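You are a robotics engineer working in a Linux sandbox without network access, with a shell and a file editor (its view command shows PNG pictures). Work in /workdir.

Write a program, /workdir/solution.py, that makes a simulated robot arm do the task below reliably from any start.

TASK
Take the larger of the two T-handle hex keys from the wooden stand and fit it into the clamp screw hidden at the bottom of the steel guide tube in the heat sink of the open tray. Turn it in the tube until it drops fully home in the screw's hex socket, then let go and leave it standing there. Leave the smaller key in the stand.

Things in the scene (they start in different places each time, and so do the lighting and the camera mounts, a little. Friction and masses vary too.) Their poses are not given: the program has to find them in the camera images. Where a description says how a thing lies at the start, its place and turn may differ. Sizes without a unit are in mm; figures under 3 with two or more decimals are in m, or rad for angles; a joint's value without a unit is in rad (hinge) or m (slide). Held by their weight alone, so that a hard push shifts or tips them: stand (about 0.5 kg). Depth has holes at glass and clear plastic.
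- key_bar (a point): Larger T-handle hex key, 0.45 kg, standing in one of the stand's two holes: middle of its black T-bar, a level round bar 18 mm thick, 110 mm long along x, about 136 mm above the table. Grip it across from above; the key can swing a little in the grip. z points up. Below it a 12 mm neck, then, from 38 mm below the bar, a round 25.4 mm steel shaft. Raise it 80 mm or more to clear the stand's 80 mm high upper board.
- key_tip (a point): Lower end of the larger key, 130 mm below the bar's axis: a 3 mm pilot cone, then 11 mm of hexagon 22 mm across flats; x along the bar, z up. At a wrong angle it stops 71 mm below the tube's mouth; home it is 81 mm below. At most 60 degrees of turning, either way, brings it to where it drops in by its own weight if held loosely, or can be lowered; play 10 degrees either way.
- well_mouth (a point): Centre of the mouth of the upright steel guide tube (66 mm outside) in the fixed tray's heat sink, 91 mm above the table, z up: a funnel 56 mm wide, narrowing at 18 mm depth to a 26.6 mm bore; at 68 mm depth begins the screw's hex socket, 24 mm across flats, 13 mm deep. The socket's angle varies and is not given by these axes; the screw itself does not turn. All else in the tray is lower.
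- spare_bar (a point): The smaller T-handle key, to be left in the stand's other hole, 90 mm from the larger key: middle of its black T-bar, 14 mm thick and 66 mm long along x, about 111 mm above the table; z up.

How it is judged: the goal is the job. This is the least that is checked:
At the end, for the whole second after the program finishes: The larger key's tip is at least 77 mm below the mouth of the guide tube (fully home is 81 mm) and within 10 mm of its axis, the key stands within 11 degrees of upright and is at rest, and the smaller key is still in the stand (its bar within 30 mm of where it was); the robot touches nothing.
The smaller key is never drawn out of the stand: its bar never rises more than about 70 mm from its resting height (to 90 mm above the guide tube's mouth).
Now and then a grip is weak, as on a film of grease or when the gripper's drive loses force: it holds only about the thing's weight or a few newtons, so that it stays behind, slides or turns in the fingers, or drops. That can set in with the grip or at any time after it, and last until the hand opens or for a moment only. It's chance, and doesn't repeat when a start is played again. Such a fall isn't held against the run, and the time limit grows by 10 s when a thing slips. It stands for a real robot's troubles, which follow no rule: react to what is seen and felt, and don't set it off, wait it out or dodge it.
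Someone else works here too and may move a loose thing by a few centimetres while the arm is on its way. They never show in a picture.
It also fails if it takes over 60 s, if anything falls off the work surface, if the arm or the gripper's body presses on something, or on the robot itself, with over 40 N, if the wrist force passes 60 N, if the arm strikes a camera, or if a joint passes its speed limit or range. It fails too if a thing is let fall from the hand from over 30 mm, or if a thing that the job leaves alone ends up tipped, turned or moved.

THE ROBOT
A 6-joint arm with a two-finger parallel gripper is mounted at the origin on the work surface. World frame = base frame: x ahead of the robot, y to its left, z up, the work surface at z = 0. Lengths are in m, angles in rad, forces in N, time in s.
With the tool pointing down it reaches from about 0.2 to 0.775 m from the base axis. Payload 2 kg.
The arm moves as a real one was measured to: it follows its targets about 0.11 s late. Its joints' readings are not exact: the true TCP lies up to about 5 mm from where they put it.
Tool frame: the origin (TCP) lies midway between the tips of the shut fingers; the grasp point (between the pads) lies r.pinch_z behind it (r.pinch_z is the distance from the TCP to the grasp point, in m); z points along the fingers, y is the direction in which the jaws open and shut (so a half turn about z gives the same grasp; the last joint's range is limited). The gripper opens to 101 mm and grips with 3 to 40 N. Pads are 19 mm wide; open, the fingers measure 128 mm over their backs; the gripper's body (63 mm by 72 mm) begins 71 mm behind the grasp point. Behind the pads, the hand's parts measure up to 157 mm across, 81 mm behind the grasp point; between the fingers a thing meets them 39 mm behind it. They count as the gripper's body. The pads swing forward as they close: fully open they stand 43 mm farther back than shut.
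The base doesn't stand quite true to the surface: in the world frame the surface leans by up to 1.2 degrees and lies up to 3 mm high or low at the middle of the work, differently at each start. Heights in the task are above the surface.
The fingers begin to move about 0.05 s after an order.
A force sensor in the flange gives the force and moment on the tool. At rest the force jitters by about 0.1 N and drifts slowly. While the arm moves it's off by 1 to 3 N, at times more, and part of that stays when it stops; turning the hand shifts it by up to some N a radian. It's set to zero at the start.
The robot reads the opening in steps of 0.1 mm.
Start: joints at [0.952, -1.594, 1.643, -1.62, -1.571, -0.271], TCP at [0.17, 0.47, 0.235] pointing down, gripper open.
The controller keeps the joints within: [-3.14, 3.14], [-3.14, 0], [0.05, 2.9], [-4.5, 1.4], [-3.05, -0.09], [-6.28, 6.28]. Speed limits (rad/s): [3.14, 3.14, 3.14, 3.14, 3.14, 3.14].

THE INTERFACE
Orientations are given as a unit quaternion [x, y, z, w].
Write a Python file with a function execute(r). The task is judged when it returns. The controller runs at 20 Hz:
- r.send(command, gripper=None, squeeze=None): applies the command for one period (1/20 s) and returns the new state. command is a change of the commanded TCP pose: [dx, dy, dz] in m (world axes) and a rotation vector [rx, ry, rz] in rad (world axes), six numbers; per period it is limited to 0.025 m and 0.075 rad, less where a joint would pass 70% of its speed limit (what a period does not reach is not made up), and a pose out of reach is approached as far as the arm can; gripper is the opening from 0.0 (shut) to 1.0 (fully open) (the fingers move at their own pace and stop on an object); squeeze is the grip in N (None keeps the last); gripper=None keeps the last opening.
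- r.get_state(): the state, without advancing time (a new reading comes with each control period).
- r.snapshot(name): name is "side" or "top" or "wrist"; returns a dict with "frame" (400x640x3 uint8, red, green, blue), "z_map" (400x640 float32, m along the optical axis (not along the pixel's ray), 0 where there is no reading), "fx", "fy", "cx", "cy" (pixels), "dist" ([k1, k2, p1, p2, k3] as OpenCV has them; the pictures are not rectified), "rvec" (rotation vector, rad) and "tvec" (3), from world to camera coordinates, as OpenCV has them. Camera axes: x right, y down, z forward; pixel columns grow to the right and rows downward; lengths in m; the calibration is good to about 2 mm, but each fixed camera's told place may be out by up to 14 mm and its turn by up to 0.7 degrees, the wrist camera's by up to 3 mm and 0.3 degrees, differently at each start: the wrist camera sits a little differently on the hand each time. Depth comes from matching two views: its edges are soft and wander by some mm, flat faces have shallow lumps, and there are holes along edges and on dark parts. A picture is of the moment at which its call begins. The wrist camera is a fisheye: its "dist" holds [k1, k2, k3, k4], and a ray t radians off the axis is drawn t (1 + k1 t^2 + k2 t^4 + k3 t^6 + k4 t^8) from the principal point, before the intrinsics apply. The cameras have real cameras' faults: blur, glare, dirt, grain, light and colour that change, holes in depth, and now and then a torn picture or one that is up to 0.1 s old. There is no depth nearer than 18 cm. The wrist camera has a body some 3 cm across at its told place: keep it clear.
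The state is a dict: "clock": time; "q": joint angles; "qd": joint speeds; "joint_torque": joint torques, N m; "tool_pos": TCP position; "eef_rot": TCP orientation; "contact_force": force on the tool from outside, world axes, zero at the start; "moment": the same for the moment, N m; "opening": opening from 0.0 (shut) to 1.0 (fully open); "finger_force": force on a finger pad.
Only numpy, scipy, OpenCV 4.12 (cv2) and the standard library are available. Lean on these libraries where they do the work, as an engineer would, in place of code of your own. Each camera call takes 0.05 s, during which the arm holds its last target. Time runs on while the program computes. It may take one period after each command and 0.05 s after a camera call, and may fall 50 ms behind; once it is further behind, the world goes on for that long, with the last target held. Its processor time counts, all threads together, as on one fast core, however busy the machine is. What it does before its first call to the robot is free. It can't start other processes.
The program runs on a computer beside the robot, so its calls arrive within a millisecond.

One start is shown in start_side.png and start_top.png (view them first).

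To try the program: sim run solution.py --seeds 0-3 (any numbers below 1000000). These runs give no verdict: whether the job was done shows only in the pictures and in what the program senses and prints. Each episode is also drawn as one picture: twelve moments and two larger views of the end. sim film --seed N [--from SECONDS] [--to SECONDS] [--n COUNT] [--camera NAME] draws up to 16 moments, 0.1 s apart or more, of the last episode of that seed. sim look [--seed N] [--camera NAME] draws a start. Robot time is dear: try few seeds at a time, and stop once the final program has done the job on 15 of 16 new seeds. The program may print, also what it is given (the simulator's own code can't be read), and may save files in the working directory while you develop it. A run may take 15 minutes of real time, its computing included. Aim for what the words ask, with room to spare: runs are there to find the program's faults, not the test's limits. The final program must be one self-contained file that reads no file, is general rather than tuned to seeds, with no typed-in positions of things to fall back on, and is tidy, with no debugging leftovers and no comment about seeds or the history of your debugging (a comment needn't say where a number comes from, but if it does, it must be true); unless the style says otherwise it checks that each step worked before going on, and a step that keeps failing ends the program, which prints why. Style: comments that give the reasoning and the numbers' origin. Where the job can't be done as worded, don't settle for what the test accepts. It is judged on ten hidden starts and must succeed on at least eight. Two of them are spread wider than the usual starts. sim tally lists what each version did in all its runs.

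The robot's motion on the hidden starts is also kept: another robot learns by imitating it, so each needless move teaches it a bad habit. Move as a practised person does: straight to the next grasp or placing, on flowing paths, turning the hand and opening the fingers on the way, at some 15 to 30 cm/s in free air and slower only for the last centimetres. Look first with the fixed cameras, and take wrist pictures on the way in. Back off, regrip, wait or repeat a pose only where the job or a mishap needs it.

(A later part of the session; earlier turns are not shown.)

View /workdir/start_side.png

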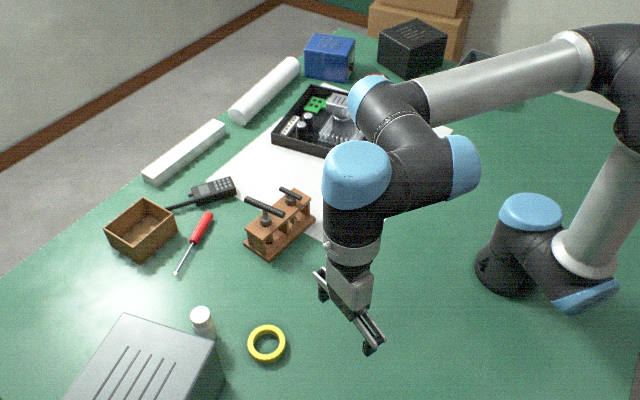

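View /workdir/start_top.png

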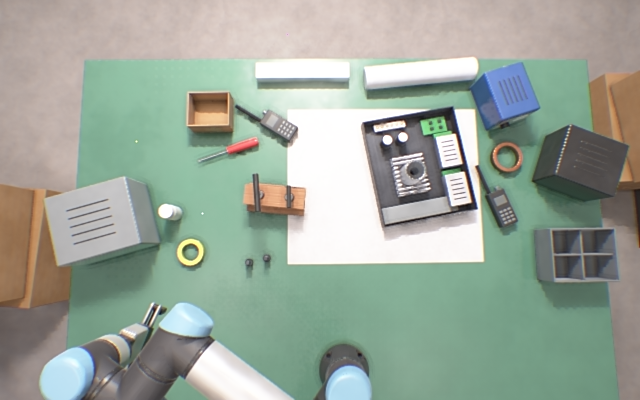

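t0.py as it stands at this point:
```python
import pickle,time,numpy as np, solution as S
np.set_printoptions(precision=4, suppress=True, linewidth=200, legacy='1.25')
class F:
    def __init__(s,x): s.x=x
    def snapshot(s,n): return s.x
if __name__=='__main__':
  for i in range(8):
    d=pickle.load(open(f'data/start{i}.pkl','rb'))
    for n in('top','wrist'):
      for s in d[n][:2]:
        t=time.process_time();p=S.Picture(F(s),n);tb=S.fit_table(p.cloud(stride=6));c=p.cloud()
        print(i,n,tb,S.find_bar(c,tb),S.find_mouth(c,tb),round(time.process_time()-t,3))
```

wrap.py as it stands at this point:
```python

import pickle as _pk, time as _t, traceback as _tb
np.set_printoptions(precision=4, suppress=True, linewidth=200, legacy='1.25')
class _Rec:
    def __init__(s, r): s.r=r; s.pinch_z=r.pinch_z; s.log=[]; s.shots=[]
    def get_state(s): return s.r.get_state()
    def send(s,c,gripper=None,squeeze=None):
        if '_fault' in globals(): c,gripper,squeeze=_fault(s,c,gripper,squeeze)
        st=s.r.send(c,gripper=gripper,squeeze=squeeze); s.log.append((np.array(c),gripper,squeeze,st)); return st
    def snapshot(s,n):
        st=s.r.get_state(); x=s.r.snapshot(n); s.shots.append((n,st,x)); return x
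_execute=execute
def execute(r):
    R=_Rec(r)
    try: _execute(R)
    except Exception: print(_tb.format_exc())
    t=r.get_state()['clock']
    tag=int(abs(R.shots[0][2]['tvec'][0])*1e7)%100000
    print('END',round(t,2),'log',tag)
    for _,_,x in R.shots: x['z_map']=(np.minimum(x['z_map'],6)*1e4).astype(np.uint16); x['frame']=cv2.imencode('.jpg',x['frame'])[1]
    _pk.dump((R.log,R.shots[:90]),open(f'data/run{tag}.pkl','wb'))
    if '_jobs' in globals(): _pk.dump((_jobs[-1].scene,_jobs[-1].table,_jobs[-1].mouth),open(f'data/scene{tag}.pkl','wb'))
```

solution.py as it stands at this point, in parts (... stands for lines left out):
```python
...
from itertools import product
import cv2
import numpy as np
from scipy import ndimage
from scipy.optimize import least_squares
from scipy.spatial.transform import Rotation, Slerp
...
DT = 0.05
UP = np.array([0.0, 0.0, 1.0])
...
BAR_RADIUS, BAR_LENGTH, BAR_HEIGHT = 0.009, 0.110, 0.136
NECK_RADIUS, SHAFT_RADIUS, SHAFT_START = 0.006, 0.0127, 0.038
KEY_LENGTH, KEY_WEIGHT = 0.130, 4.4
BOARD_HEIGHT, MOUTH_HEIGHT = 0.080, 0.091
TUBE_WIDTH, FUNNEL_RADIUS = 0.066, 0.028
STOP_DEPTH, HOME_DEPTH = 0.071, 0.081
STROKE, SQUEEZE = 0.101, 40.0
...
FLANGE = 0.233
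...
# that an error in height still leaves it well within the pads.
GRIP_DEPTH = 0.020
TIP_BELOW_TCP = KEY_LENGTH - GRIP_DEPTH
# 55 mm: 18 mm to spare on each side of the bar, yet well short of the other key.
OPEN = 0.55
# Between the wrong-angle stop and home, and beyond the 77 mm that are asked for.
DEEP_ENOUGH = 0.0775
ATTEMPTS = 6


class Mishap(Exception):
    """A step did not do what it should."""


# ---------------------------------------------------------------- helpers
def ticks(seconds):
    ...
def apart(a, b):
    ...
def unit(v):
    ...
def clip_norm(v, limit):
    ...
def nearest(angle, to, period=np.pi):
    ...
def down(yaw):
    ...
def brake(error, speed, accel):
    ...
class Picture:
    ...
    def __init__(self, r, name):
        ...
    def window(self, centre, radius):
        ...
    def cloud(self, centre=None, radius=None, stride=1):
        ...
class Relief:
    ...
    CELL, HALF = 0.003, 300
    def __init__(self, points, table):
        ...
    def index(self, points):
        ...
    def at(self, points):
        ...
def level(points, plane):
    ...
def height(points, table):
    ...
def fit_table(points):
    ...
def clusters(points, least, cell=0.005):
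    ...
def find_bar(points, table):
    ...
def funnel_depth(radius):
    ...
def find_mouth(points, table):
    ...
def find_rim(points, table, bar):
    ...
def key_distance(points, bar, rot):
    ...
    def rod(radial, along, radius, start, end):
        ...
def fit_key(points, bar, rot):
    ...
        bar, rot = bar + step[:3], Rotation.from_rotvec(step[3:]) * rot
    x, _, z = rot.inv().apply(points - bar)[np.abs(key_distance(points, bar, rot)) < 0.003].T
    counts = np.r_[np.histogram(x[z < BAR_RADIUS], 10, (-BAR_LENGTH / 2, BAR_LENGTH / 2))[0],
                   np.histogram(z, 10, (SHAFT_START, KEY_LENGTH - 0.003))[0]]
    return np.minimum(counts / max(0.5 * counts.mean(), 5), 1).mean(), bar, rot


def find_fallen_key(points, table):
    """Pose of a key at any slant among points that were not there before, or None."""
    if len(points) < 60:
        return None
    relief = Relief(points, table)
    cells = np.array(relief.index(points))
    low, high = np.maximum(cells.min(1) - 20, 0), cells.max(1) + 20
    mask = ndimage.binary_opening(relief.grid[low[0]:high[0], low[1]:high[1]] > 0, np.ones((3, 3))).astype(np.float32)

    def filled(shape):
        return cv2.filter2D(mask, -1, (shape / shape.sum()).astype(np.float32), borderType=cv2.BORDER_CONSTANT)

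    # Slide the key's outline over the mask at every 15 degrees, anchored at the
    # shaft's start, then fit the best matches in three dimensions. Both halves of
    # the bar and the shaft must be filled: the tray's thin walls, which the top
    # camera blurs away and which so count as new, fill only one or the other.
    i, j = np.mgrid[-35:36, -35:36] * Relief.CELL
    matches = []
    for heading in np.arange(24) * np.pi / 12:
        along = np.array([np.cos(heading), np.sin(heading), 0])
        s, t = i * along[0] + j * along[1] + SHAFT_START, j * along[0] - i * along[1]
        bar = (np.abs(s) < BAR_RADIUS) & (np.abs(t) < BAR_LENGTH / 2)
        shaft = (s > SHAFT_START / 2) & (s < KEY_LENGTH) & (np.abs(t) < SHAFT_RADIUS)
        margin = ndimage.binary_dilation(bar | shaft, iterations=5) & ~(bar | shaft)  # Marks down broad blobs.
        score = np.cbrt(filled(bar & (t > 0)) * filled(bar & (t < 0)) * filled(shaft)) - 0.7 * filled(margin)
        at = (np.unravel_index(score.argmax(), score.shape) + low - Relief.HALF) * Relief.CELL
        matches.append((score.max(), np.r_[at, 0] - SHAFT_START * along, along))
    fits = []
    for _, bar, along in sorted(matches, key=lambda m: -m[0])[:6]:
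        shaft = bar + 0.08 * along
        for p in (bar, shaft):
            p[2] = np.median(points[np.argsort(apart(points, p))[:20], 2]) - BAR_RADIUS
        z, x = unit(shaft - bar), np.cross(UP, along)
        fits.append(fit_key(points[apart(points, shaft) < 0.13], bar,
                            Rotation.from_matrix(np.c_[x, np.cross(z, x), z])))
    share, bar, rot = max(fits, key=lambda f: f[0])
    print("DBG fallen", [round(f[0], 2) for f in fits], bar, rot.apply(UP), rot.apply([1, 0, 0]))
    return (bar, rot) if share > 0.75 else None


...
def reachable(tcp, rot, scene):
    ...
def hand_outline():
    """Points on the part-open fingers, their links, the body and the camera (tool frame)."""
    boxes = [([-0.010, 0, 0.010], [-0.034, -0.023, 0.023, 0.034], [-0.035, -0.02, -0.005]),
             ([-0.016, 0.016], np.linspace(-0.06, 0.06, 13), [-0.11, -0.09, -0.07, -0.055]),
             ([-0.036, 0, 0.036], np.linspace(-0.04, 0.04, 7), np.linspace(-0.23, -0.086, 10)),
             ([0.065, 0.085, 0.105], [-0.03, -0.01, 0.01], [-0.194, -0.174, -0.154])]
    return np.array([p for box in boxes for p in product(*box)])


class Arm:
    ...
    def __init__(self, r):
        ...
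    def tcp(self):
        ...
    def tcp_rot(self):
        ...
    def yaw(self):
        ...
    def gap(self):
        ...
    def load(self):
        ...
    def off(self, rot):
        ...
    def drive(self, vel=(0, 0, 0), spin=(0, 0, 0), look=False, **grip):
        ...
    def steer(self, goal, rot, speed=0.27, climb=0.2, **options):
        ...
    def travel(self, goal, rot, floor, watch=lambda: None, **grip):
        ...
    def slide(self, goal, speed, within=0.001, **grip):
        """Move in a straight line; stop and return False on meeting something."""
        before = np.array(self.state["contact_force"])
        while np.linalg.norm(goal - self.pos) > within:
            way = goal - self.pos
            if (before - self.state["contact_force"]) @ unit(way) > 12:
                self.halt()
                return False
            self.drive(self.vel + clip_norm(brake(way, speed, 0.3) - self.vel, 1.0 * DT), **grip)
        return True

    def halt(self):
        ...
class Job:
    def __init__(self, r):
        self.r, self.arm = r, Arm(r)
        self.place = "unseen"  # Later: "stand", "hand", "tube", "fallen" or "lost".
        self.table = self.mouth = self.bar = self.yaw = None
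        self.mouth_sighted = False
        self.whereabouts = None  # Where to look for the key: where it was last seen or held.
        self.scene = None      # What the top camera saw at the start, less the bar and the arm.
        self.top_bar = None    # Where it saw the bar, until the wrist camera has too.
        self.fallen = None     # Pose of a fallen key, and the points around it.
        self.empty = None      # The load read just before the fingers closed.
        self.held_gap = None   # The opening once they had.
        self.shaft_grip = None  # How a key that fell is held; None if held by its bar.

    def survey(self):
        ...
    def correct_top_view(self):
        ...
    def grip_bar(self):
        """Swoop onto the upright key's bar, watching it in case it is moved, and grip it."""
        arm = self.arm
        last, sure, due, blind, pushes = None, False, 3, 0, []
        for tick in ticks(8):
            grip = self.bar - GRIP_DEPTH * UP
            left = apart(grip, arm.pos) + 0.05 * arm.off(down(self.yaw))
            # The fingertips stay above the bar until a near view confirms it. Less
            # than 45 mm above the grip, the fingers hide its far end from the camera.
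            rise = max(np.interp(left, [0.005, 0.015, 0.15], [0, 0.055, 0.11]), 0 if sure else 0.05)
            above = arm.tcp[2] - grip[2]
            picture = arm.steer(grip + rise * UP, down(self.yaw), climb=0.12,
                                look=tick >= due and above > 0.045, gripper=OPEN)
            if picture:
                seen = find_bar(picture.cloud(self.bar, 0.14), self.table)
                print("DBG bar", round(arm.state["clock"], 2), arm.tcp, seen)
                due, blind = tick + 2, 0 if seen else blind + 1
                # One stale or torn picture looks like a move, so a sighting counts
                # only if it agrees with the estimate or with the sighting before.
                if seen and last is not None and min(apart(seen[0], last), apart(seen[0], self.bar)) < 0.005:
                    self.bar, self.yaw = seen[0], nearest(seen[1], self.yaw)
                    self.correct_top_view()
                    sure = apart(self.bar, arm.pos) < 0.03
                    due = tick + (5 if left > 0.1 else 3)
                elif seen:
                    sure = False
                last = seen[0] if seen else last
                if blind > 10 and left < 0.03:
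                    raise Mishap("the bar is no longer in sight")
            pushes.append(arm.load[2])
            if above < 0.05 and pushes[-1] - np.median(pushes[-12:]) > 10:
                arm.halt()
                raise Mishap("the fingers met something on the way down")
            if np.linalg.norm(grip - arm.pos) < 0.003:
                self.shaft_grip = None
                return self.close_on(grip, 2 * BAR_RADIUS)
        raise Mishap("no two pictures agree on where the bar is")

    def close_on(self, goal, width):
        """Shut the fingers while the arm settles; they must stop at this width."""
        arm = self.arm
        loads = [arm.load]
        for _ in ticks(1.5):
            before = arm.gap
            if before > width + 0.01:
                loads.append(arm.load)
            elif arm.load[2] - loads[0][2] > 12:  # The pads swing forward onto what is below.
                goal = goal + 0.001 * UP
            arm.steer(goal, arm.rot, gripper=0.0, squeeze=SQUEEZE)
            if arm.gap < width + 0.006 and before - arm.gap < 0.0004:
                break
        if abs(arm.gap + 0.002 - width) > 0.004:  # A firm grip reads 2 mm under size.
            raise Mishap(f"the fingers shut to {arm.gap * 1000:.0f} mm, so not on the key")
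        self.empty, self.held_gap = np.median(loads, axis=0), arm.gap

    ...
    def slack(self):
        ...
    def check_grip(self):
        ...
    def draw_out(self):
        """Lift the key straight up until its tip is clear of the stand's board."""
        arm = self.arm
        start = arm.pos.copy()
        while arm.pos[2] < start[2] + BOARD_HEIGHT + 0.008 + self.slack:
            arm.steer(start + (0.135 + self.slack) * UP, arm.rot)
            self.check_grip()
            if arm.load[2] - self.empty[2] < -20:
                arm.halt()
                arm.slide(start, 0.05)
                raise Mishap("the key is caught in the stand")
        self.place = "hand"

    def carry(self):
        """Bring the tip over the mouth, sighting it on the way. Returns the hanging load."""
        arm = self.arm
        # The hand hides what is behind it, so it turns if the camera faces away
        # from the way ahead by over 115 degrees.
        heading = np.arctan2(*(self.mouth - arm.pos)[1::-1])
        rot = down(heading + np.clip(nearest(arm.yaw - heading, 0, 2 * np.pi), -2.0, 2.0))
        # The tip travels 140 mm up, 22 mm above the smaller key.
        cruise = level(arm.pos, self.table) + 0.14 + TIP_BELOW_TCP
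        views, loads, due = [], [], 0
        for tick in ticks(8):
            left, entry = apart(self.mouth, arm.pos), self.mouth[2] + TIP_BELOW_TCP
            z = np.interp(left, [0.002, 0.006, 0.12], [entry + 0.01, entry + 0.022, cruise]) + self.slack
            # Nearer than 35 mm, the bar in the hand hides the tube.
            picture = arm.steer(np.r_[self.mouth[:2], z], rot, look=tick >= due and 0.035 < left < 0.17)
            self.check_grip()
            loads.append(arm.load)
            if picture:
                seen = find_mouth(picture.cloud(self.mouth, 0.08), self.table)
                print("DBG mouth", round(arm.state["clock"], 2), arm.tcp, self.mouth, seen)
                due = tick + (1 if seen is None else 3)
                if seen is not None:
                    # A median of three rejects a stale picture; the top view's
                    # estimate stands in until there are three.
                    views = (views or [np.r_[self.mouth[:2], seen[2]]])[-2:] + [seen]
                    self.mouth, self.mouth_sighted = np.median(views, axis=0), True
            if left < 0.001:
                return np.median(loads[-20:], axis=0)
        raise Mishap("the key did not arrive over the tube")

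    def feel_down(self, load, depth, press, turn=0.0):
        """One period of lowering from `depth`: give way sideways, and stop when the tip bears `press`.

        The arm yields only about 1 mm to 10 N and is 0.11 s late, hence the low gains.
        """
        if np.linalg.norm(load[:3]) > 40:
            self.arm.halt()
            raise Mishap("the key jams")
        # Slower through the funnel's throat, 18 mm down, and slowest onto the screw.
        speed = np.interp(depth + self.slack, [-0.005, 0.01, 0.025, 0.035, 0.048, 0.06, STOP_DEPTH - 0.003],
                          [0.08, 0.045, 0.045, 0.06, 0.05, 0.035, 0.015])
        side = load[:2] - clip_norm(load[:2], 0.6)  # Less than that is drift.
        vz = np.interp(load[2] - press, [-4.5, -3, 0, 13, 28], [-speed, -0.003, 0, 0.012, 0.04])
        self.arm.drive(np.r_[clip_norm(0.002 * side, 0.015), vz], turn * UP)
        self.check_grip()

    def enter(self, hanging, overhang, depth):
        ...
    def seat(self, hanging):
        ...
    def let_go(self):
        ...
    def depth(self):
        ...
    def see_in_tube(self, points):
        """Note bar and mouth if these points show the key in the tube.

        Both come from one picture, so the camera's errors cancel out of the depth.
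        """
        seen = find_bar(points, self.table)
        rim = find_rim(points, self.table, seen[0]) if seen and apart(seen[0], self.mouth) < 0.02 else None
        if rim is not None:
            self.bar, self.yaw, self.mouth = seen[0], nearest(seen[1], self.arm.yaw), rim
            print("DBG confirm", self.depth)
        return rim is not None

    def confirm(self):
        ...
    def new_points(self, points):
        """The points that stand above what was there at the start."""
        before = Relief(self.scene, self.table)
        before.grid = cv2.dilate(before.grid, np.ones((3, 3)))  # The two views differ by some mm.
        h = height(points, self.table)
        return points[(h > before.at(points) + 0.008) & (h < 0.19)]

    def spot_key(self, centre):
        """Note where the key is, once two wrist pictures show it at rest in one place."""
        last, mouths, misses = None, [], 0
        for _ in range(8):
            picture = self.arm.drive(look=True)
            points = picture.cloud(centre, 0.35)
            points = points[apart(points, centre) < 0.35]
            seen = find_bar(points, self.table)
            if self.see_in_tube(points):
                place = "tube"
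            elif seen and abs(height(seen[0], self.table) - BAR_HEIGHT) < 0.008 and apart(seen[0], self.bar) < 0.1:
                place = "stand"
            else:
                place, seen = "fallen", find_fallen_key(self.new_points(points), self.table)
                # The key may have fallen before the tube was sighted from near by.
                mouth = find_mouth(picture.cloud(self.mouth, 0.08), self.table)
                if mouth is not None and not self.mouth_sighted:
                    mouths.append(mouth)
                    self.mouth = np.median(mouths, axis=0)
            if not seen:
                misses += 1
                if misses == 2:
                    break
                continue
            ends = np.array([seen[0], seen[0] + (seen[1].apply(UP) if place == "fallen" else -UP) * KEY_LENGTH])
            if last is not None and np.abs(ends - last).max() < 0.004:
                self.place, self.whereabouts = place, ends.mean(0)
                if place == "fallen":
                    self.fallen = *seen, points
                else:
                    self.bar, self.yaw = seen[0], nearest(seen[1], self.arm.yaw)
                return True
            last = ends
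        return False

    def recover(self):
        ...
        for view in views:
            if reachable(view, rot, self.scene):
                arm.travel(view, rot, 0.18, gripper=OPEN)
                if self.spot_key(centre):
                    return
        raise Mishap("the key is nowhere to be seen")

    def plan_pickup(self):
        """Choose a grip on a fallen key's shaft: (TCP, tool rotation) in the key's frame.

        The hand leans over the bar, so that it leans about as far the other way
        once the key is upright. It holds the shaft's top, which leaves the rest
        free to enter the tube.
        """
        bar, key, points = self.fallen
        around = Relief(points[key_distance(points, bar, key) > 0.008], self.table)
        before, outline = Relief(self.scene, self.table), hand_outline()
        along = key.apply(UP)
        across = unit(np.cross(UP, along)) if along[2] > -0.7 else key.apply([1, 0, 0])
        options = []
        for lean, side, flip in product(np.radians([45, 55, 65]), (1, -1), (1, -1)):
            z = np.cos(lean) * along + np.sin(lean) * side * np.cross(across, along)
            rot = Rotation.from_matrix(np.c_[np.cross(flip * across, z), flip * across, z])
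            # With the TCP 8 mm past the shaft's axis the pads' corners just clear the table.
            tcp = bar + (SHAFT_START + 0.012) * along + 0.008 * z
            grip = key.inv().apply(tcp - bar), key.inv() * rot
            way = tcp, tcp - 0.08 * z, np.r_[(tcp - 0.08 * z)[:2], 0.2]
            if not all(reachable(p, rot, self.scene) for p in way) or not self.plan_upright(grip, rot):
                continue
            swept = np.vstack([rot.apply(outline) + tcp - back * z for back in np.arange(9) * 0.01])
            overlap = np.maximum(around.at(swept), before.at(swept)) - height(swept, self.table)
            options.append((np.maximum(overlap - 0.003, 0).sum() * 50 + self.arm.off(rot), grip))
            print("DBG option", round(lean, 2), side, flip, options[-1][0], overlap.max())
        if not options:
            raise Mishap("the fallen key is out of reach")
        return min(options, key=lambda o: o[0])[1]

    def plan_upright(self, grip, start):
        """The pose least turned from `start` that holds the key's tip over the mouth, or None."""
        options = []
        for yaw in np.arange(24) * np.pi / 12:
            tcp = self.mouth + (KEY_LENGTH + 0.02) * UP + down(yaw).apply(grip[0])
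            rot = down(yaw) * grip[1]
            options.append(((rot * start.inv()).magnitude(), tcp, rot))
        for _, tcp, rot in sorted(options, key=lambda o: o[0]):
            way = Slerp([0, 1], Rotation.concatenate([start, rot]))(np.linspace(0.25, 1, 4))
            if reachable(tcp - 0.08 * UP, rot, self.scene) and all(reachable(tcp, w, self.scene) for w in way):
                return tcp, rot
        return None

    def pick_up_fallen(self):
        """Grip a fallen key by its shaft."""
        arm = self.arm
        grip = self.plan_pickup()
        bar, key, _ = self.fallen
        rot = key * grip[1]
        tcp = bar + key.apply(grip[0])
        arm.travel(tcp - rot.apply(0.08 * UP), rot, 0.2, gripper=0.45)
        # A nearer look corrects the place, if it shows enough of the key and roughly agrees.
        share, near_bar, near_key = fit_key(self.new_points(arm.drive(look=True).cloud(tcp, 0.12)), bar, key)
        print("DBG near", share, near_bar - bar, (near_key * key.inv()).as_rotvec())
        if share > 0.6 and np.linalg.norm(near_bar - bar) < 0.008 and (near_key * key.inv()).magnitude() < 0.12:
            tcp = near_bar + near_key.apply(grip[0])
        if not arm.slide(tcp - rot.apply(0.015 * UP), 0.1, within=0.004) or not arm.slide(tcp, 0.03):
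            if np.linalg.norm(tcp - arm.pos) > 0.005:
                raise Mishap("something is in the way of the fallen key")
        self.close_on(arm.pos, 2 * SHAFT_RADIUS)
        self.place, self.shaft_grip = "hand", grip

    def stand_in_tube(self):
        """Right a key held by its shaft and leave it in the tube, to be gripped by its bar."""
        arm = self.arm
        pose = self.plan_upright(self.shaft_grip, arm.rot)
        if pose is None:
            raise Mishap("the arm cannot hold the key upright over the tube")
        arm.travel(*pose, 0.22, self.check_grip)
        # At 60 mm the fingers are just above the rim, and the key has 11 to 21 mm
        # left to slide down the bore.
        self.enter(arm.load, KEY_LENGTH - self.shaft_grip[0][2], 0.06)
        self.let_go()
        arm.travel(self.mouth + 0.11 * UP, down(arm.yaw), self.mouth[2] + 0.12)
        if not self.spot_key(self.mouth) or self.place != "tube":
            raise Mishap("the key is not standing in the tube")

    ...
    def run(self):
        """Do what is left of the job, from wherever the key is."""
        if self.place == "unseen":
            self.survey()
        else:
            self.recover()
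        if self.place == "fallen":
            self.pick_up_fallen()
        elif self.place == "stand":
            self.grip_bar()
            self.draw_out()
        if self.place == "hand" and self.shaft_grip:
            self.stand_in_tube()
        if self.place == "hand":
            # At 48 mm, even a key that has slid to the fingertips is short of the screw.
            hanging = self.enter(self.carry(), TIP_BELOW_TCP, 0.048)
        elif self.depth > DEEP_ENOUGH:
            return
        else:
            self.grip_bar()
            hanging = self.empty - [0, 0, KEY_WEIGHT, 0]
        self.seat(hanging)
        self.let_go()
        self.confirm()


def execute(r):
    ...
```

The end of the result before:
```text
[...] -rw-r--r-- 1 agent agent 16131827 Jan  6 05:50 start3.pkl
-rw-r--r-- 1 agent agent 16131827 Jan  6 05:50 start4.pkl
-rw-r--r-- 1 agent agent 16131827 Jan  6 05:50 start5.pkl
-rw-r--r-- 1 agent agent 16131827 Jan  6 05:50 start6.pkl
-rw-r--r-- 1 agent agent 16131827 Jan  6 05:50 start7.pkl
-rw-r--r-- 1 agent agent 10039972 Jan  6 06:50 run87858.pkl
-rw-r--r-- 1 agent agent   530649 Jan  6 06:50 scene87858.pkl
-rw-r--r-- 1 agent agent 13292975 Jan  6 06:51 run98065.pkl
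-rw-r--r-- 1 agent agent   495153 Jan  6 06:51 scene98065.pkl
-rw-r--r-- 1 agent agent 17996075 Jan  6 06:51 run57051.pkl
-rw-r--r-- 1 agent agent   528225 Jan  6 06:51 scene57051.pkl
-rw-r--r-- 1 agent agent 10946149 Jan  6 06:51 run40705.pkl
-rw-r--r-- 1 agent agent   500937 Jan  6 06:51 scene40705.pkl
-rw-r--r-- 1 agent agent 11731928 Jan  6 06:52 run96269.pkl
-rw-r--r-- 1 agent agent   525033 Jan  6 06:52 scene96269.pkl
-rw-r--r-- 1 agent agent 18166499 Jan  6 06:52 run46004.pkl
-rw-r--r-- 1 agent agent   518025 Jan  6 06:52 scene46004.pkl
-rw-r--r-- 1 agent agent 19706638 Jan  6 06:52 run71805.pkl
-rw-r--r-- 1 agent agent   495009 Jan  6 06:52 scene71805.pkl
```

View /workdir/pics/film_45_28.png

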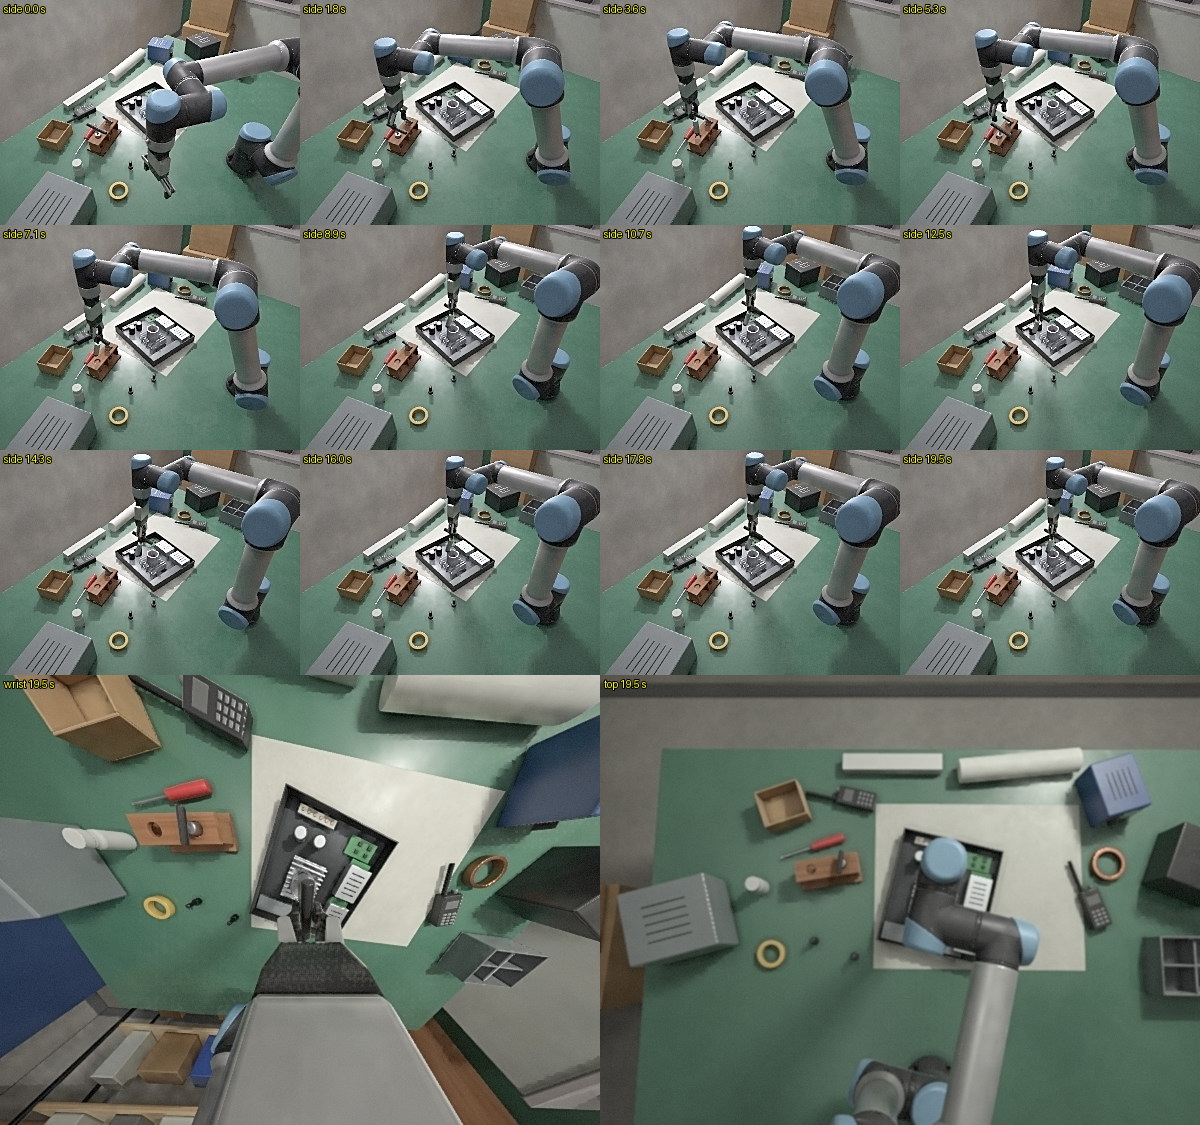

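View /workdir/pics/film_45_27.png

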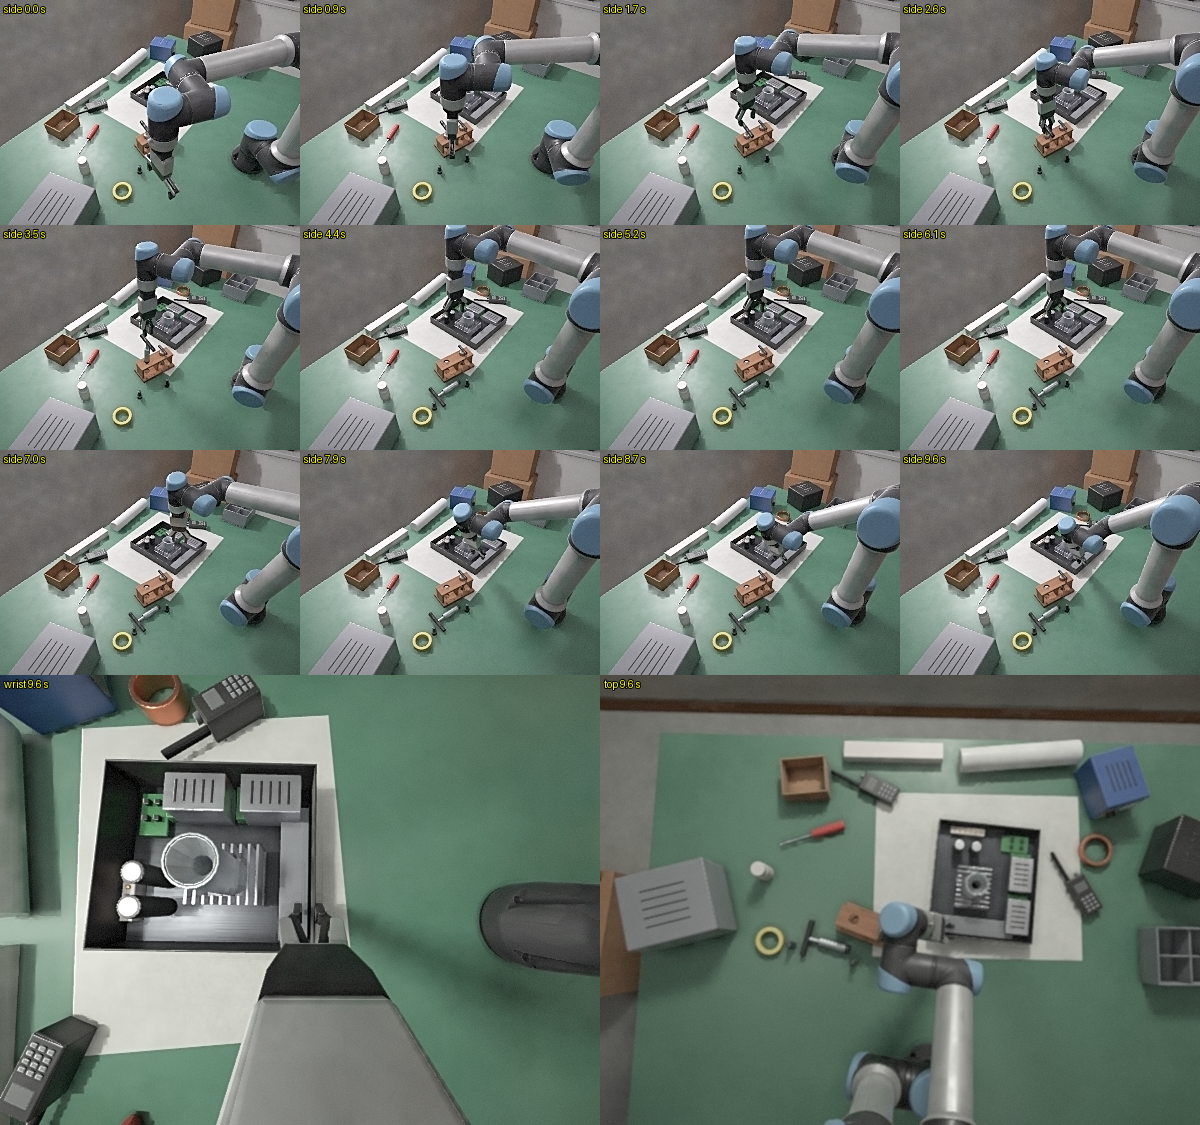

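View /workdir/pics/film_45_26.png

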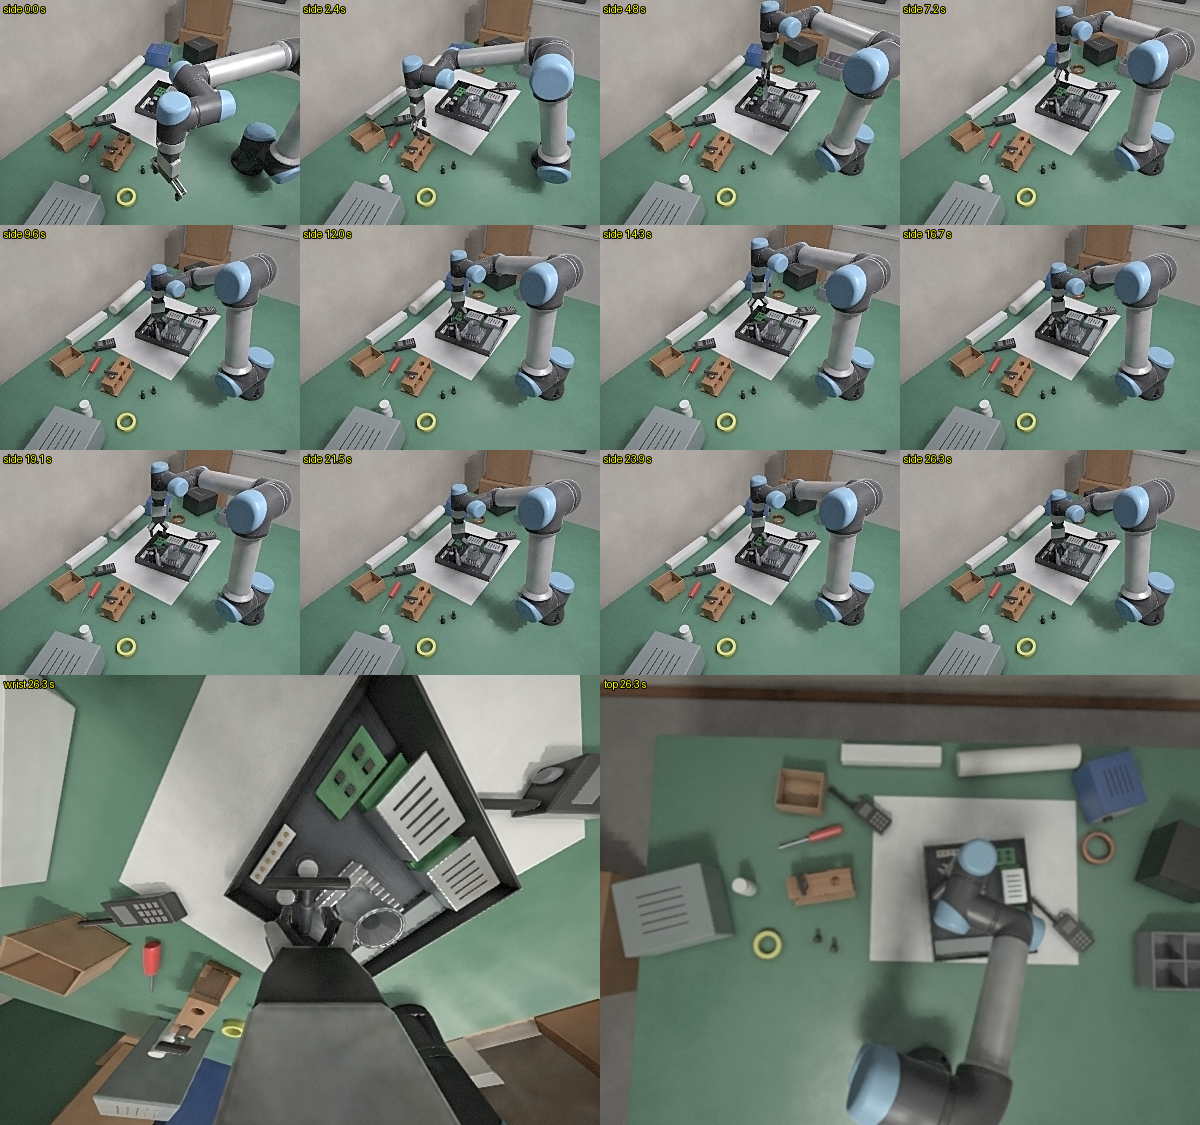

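```bash
cd /workdir; python3 - <<'E'
s=open('solution.py').read()
def rep(a,b):
    global s
    assert s.count(a)==1,(s.count(a),a)
    s=s.replace(a,b)
def between(a,b,new):
    global s
    i=s.index(a); j=s.index(b,i); s=s[:i]+new+s[j:]
rep("share > 0.75","share > 0.85")
rep('''must be filled: the tray's thin walls, which the top
    # camera blurs away and which so count as new, fill only one or the other.''','''must be filled, which no straight edge can do.''')
rep('''        before.grid = cv2.dilate(''','''        # The top camera blurs thin things, such as the tray's walls, to about half their height.
        before.grid += cv2.morphologyEx(before.grid, cv2.MORPH_TOPHAT, np.ones((6, 6)))
        before.grid = cv2.dilate(''')
rep("[-0.005, 0.01, 0.025, 0.035,","[-0.012, -0.002, 0.025, 0.035,")
rep("# Slower through the funnel's throat, 18 mm down, and slowest onto the screw.","# Slower from the rim to past the funnel's throat, and slowest onto the screw.")
rep("[-0.034, -0.023, 0.023, 0.034]","[-0.034, -0.027, -0.02, 0.02, 0.027, 0.034]")
rep("@ unit(way) > 12:","@ unit(way) > 6 + 40 * speed:  # Noisier when fast.")
rep('''            elif arm.load[2] - loads[0][2] > 12:  # The pads swing forward onto what is below.
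                goal = goal + 0.001 * UP
''','''            if arm.load[2] - loads[0][2] > 10:  # The pads swing forward onto what is below.
                goal = goal + 0.0015 * UP
''')
rep("if arm.gap < width + 0.006 and before - arm.gap < 0.0004:","if arm.gap < width - 0.006 or (arm.gap < width + 0.006 and before - arm.gap < 0.0004):")
# leaning key
rep('''            grip = self.bar - GRIP_DEPTH * UP
            left = apart(grip, arm.pos) + 0.05 * arm.off(down(self.yaw))
''','''            rot = self.lean * down(self.yaw)
            grip = self.bar + rot.apply(GRIP_DEPTH * UP)
            left = apart(grip, arm.pos) + 0.05 * arm.off(rot)
''')
rep("arm.steer(grip + rise * UP, down(self.yaw), climb","arm.steer(grip + rise * UP, rot, climb")
between('''        """Lift the key straight up''','''            self.check_grip()''','''        """Lift the key along its axis until its tip is clear of the stand's board."""
        arm = self.arm
        start, way = arm.pos.copy(), -arm.rot.apply(UP)
        while arm.pos[2] < start[2] + BOARD_HEIGHT + 0.008 + self.slack:
            arm.drive(arm.vel + clip_norm(0.2 * way - arm.vel, ACCEL * DT))
''')
s=s.replace("1.0 * DT","ACCEL * DT")
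rep("ATTEMPTS = 6\n","# A tenth of gravity: brisk, yet it adds little to what the grip must bear.\nACCEL = 1.0\nATTEMPTS = 6\n")
rep('''        self.mouth_sighted = False
''','''        self.lean = Rotation.identity()  # Of a key that has fallen back askew in the stand.
        self.mouth_sighted = False
''')
rep("self.bar, self.yaw, self.mouth = seen[0], nearest(seen[1], self.arm.yaw), rim","self.bar, self.mouth = seen[0], rim")
rep("abs(height(seen[0], self.table) - BAR_HEIGHT) < 0.008 and apart(seen[0], self.bar) < 0.1","apart(seen[0], self.bar) < 0.06")
rep('''                    self.bar, self.yaw = seen[0], nearest(seen[1], self.arm.yaw)
''','''                    self.bar, self.yaw = seen[0], nearest(seen[1], self.arm.yaw)
                    self.lean = find_lean(points, *seen) if place == "stand" else Rotation.identity()
''')
rep('''def find_fallen_key(''','''def find_lean(points, bar, yaw):
    """How a key leans in the stand, from what shows of it above the board."""
    near = points[(apart(points, bar) < 0.06) & (points[:, 2] > bar[2] - 0.05)]
    fits = [fit_key(near, bar, down(yaw) * Rotation.from_euler("x", roll)) for roll in (0, -0.25, 0.25)]
    _, _, key = max(fits, key=lambda f: np.sum(np.abs(key_distance(near, *f[1:])) < 0.002))
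    lean = Rotation.align_vectors([key.apply(UP)], [-UP])[0]
    print("DBG lean", np.degrees(lean.as_rotvec()))
    # A small lean is lost in the fit's error, and the funnel takes it up.
    return lean if lean.magnitude() > np.radians(5) else Rotation.identity()


def find_fallen_key(''')
between("    def plan_pickup","    def plan_upright",'''    def plan_pickup(self):
        """Choose a clear grip on a fallen key's shaft: (TCP, tool rotation) in the key's frame.

        Best is to lean the hand over the bar and hold the shaft's top: once the key is
        upright the hand leans about as far the other way, and the rest of the shaft is
        free to enter the tube. Failing that, any grip serves to shift the key to a
        better place. Returns the grip and whether it is of the first kind.
        """
        bar, key, points = self.fallen
        around = Relief(np.r_[points[key_distance(points, bar, key) > 0.008], self.scene], self.table)
        outline, along = hand_outline(), key.apply(UP)
        level_jaws = unit(np.cross(UP, along))
        holds = [(SHAFT_START + 0.012, lean, True) for lean in (45, 55, 65)]
        holds += product(np.arange(0.05, 0.115, 0.012), (70, 90, 110), [False])
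        options = []
        for (station, lean, direct), roll, flip in product(holds, (0, -0.25, 0.25), (1, -1)):
            jaws = Rotation.from_rotvec(roll * along).apply(level_jaws)
            z = Rotation.from_rotvec(np.radians(lean) * jaws).apply(along)
            rot = Rotation.from_matrix(np.c_[np.cross(flip * jaws, z), flip * jaws, z])
            # With the TCP 8 mm past the shaft's axis the pads' corners just clear the table.
            tcp = bar + station * along + 0.008 * z
            swept = (rot.apply(outline) + tcp - np.linspace(0, 0.08, 9)[:, None, None] * z).reshape(-1, 3)
            overlap = np.max(around.at(swept) - height(swept, self.table))
            if overlap < 0.005:  # Within the depth's noise.
                # In radians of hand travel; a hold far from the key's balance, near 70 mm, counts against.
                cost = self.arm.off(rot) + 2 * abs(roll) + 200 * max(overlap, 0) + 20 * abs(station - 0.07)
                options.append((not direct, cost, tcp, rot))
        for indirect, _, tcp, rot in sorted(options, key=lambda o: o[:2]):
            grip, back = (key.inv().apply(tcp - bar), key.inv() * rot), tcp - rot.apply(0.08 * UP)
            if all(reachable(p, rot, self.scene) for p in (tcp, back, np.r_[back[:2], 0.2])):
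                if indirect or self.plan_upright(grip, rot):
                    print("DBG plan", len(options), indirect, _, grip[0], rot.apply(UP))
                    return grip, not indirect
        raise Mishap("there is no clear grip on the fallen key")

''')
rep("grip = self.plan_pickup()","grip, self.direct = self.plan_pickup()")
rep("rot, 0.2, gripper=0.45)","rot, 0.2, gripper=0.4)")
between("        if not arm.slide(tcp - rot","        self.close_on(arm.pos",'''        if arm.slide(tcp - rot.apply(0.025 * UP), 0.08, within=0.002):
            arm.slide(tcp, 0.025)
        if np.linalg.norm(tcp - arm.pos) > 0.005:
            raise Mishap("something is in the way of the fallen key")
''')
rep('''    def stand_in_tube(self):''','''    def lay_in_the_open(self):
        """Lay a key held by its shaft on free table, side-on to the base, where it is easily righted."""
        arm = self.arm
        offset, hand = self.shaft_grip
        options = []
        for reach, bearing in product((0.4, 0.46, 0.52, 0.58), np.linspace(-0.8, 0.8, 17)):
            bearing += np.arctan2(self.mouth[1], self.mouth[0])
            out = np.array([np.cos(bearing), np.sin(bearing), 0])
            middle = reach * out + (level(reach * out, self.table) + SHAFT_RADIUS) * UP
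            room = min(apart(self.scene[self.scene[:, 2] > middle[2]], middle).min(), 0.12)
            for x, z in product((out, -out), (np.cross(UP, out), np.cross(out, UP))):
                key = Rotation.from_matrix(np.c_[x, np.cross(z, x), z])
                tcp, rot = middle - KEY_LENGTH / 2 * z + key.apply(offset), key * hand
                options.append((arm.off(rot) + 3 * apart(tcp, arm.pos) - 100 * room, tcp, rot))
        for _, tcp, rot in sorted(options, key=lambda o: o[0]):
            if reachable(tcp, rot, self.scene):
                arm.travel(tcp + 0.025 * UP, rot, 0.22, self.check_grip)
                arm.slide(tcp - 0.005 * UP, 0.02)
                return self.let_go()
        raise Mishap("there is nowhere to lay the key")

    def stand_in_tube(self):''')
rep('''        if self.place == "hand" and self.shaft_grip:
''','''        if self.place == "hand" and self.shaft_grip:
            if not self.direct:
                self.lay_in_the_open()
                raise Mishap("the key had to be laid down for a better grip")
''')
rep('''held by its bar.
''','''held by its bar.
        self.direct = False  # Whether that grip can stand it in the tube.
''')
open('solution.py','w').write(s)
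E
cat > ev3.py <<'E'
import pickle,glob,time,numpy as np, solution as S
from t0 import F
class R(F):
    def get_state(s): return s.st
def pic(s): return S.Picture(F(dict(s,z_map=s['z_map'].astype(np.float32)/1e4)),'wrist')
for tag,ts in {98065:(4.2,7),57051:(5,7),40705:(4.2,6),96269:(5.5,7.2),46004:(5.2,7),71805:(0,5.7)}.items():
    log,shots=pickle.load(open(f'data/run{tag}.pkl','rb'));print('==',tag)
    for n,st,s in shots:
        if n=='wrist' and ts[0]<st['clock']<ts[1]:
            r=R(s);r.st=st;j=S.Job(r);j.scene,j.table,j.mouth=pickle.load(open(f'data/scene{tag}.pkl','rb'))
            c=st['tool_pos']*[1,1,0]+[0,0,.05];p=pic(s).cloud(c,.35);p=p[S.apart(p,c)<.35]
            if tag==71805:
                b=S.find_bar(p,j.table)
                if b: print(round(st['clock'],2),end=' ');S.find_lean(p,*b)
                continue
            f=S.find_fallen_key(j.new_points(p),j.table)
            if f:
                j.fallen=*f,p;t=time.time()
                try:j.plan_pickup()
                except S.Mishap as e:print(e)
                print('  t',round(time.time()-t,2))
E
python3 ev3.py
```

```text
== 98065
DBG fallen [0.73, 0.56, 0.42, 0.73, 0.62, 0.5] [0.3464 0.1156 0.0122] [ 0.9554  0.2952 -0.0047] [-0.2951  0.9543 -0.0468]
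DBG fallen [0.72, 0.72, 0.55, 0.72, 0.64, 0.41] [0.3465 0.1157 0.0122] [ 0.9559  0.2938 -0.002 ] [-0.2934  0.9544 -0.0555]
DBG fallen [1.0, 1.0, 1.0, 0.57, 0.58, 0.57] [0.3468 0.1143 0.0114] [ 0.9494  0.314  -0.0054] [-0.3138  0.948  -0.0523]
DBG plan 56 True 0.1743786287183196 [ 0.0004 -0.008   0.074 ] [-0.0052 -0.0017 -1.    ]
  t 0.04
DBG fallen [0.99, 0.99, 0.99, 0.58, 0.58, 0.57] [0.347  0.1159 0.0114] [ 0.9542  0.299  -0.0049] [-0.2989  0.9531 -0.0472]
DBG plan 71 False 2.3032947278846594 [-0.0015 -0.0071  0.0534] [ 0.4662 -0.0889 -0.8802]
  t 0.04
== 57051
DBG fallen [0.0, 0.0, 0.0, 0.0, 0.0, 0.0] [ 0.286  -0.51    0.0073] [ 1.      0.     -0.0075] [0. 1. 0.]
DBG fallen [0.93, 0.93, 0.54, 0.93, 0.52, 0.53] [ 0.6301 -0.1877  0.0078] [0.1419 0.5012 0.8537] [-0.97    0.2426  0.0188]
DBG plan 91 True 1.5346333016147802 [-0.0003 -0.0075  0.0713] [ 0.17    0.6004 -0.7814]
  t 0.03
DBG fallen [0.98, 0.98, 0.49, 0.98, 0.59, 0.49] [ 0.6295 -0.1927  0.0073] [0.1262 0.8833 0.4516] [-0.9907  0.1359  0.0112]
DBG plan 46 True 1.2665755345758327 [-0.0001 -0.0075  0.0713] [ 0.0169  0.118  -0.9929]
  t 0.03
DBG fallen [0.98, 0.98, 0.51, 0.98, 0.63, 0.52] [ 0.6294 -0.1927  0.0071] [0.1286 0.8828 0.4517] [-0.9907  0.1349  0.0184]
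DBG plan 44 True 1.2692911286356299 [-0.0002 -0.0075  0.0713] [ 0.0172  0.1181 -0.9929]
  t 0.03
== 40705
DBG fallen [0.99, 0.99, 0.99, 0.58, 0.57, 0.57] [0.5397 0.2367 0.0113] [ 0.0673 -0.9976  0.0134] [0.9951 0.0681 0.072 ]
DBG plan 30 False 1.8673396245012523 [-0.0005 -0.0072  0.0534] [ 0.0293 -0.4337 -0.9006]
  t 0.03
DBG fallen [1.0, 1.0, 1.0, 0.56, 0.55, 0.57] [0.5344 0.2379 0.0106] [ 0.0876 -0.9962 -0.0019] [ 0.9959  0.0876 -0.0214]
DBG plan 20 False 2.05974530852496 [ 0.0001 -0.0057  0.0557] [ 0.0618 -0.7031 -0.7084]
  t 0.03
DBG fallen [1.0, 1.0, 0.6, 0.58, 1.0, 0.61] [0.5346 0.2375 0.0103] [ 0.0869 -0.9962 -0.0001] [ 0.9962  0.0869 -0.0088]
DBG plan 18 False 2.006146160502487 [ 0.     -0.0057  0.0557] [ 0.0614 -0.7044 -0.7072]
  t 0.03
== 96269
DBG fallen [0.5, 0.89, 0.54, 0.47, 0.47, 0.5] [ 0.5409 -0.1822  0.0913] [-0.2586  0.8339 -0.4876] [-0.4807  0.3268  0.8137]
DBG plan 100 False 1.306577193941884 [-0.0068 -0.0026  0.0534] [ 0.0216 -0.0697 -0.9973]
  t 0.03
DBG fallen [0.95, 0.95, 0.7, 0.56, 0.95, 0.69] [ 0.5889 -0.1648  0.0546] [-0.7338  0.5799 -0.354 ] [-0.4201 -0.7968 -0.4343]
DBG plan 36 False 0.7913931495762605 [ 0.003  -0.0058  0.0546] [-0.1933  0.1528 -0.9692]
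  t 0.03
DBG fallen [0.96, 0.96, 0.74, 0.53, 0.96, 0.7] [ 0.5891 -0.1644  0.0547] [-0.7355  0.5786 -0.3525] [-0.4172 -0.7967 -0.4373]
DBG plan 34 False 0.7907458312710927 [ 0.0031 -0.0058  0.0546] [-0.1949  0.1533 -0.9688]
  t 0.03
== 46004
DBG fallen [0.97, 0.97, 0.54, 0.97, 0.54, 0.56] [ 0.5582 -0.0976  0.0775] [-0.5103  0.6832 -0.5223] [-0.8569 -0.3531  0.3755]
DBG plan 80 False 1.4020819795099397 [-0.0029 -0.0059  0.0546] [-0.0367  0.0491 -0.9981]
  t 0.03
DBG fallen [0.97, 0.97, 0.58, 0.66, 0.97, 0.55] [ 0.582  -0.0879  0.0609] [-0.6671  0.6332 -0.3926] [-0.7055 -0.7061  0.06  ]
DBG plan 34 True 0.9924969541113297 [-0.0005 -0.0075  0.0647] [ 0.0394 -0.0374 -0.9985]
  t 0.03
DBG fallen [0.98, 0.98, 0.57, 0.98, 0.58, 0.62] [ 0.5817 -0.0882  0.0607] [-0.6685  0.6313 -0.3932] [-0.6901 -0.7236  0.0116]
DBG plan 32 True 0.9899637170319969 [-0.0001 -0.0075  0.0647] [ 0.04   -0.0377 -0.9985]
  t 0.03
== 71805
1.05 DBG lean [-0.7296 -0.1843  0.    ]
1.35 DBG lean [-1.1841 -0.6516  0.    ]
1.65 DBG lean [-1.2173 -0.7061  0.    ]
1.85 DBG lean [15.8154  2.1256  0.    ]
2.05 DBG lean [-18.5591  -3.0878   0.    ]
4.45 DBG lean [  4.0085 -15.8725   0.    ]
4.55 DBG lean [  3.866 -15.751   0.   ]
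4.8 DBG lean [  3.9611 -15.8193   0.    ]
4.95 DBG lean [  3.9271 -15.6786   0.    ]
5.15 DBG lean [  3.668  -15.7021   0.    ]
5.35 DBG lean [-29.3914  -9.7781   0.    ]
5.55 DBG lean [-14.3859 -18.4862   0.    ]
```

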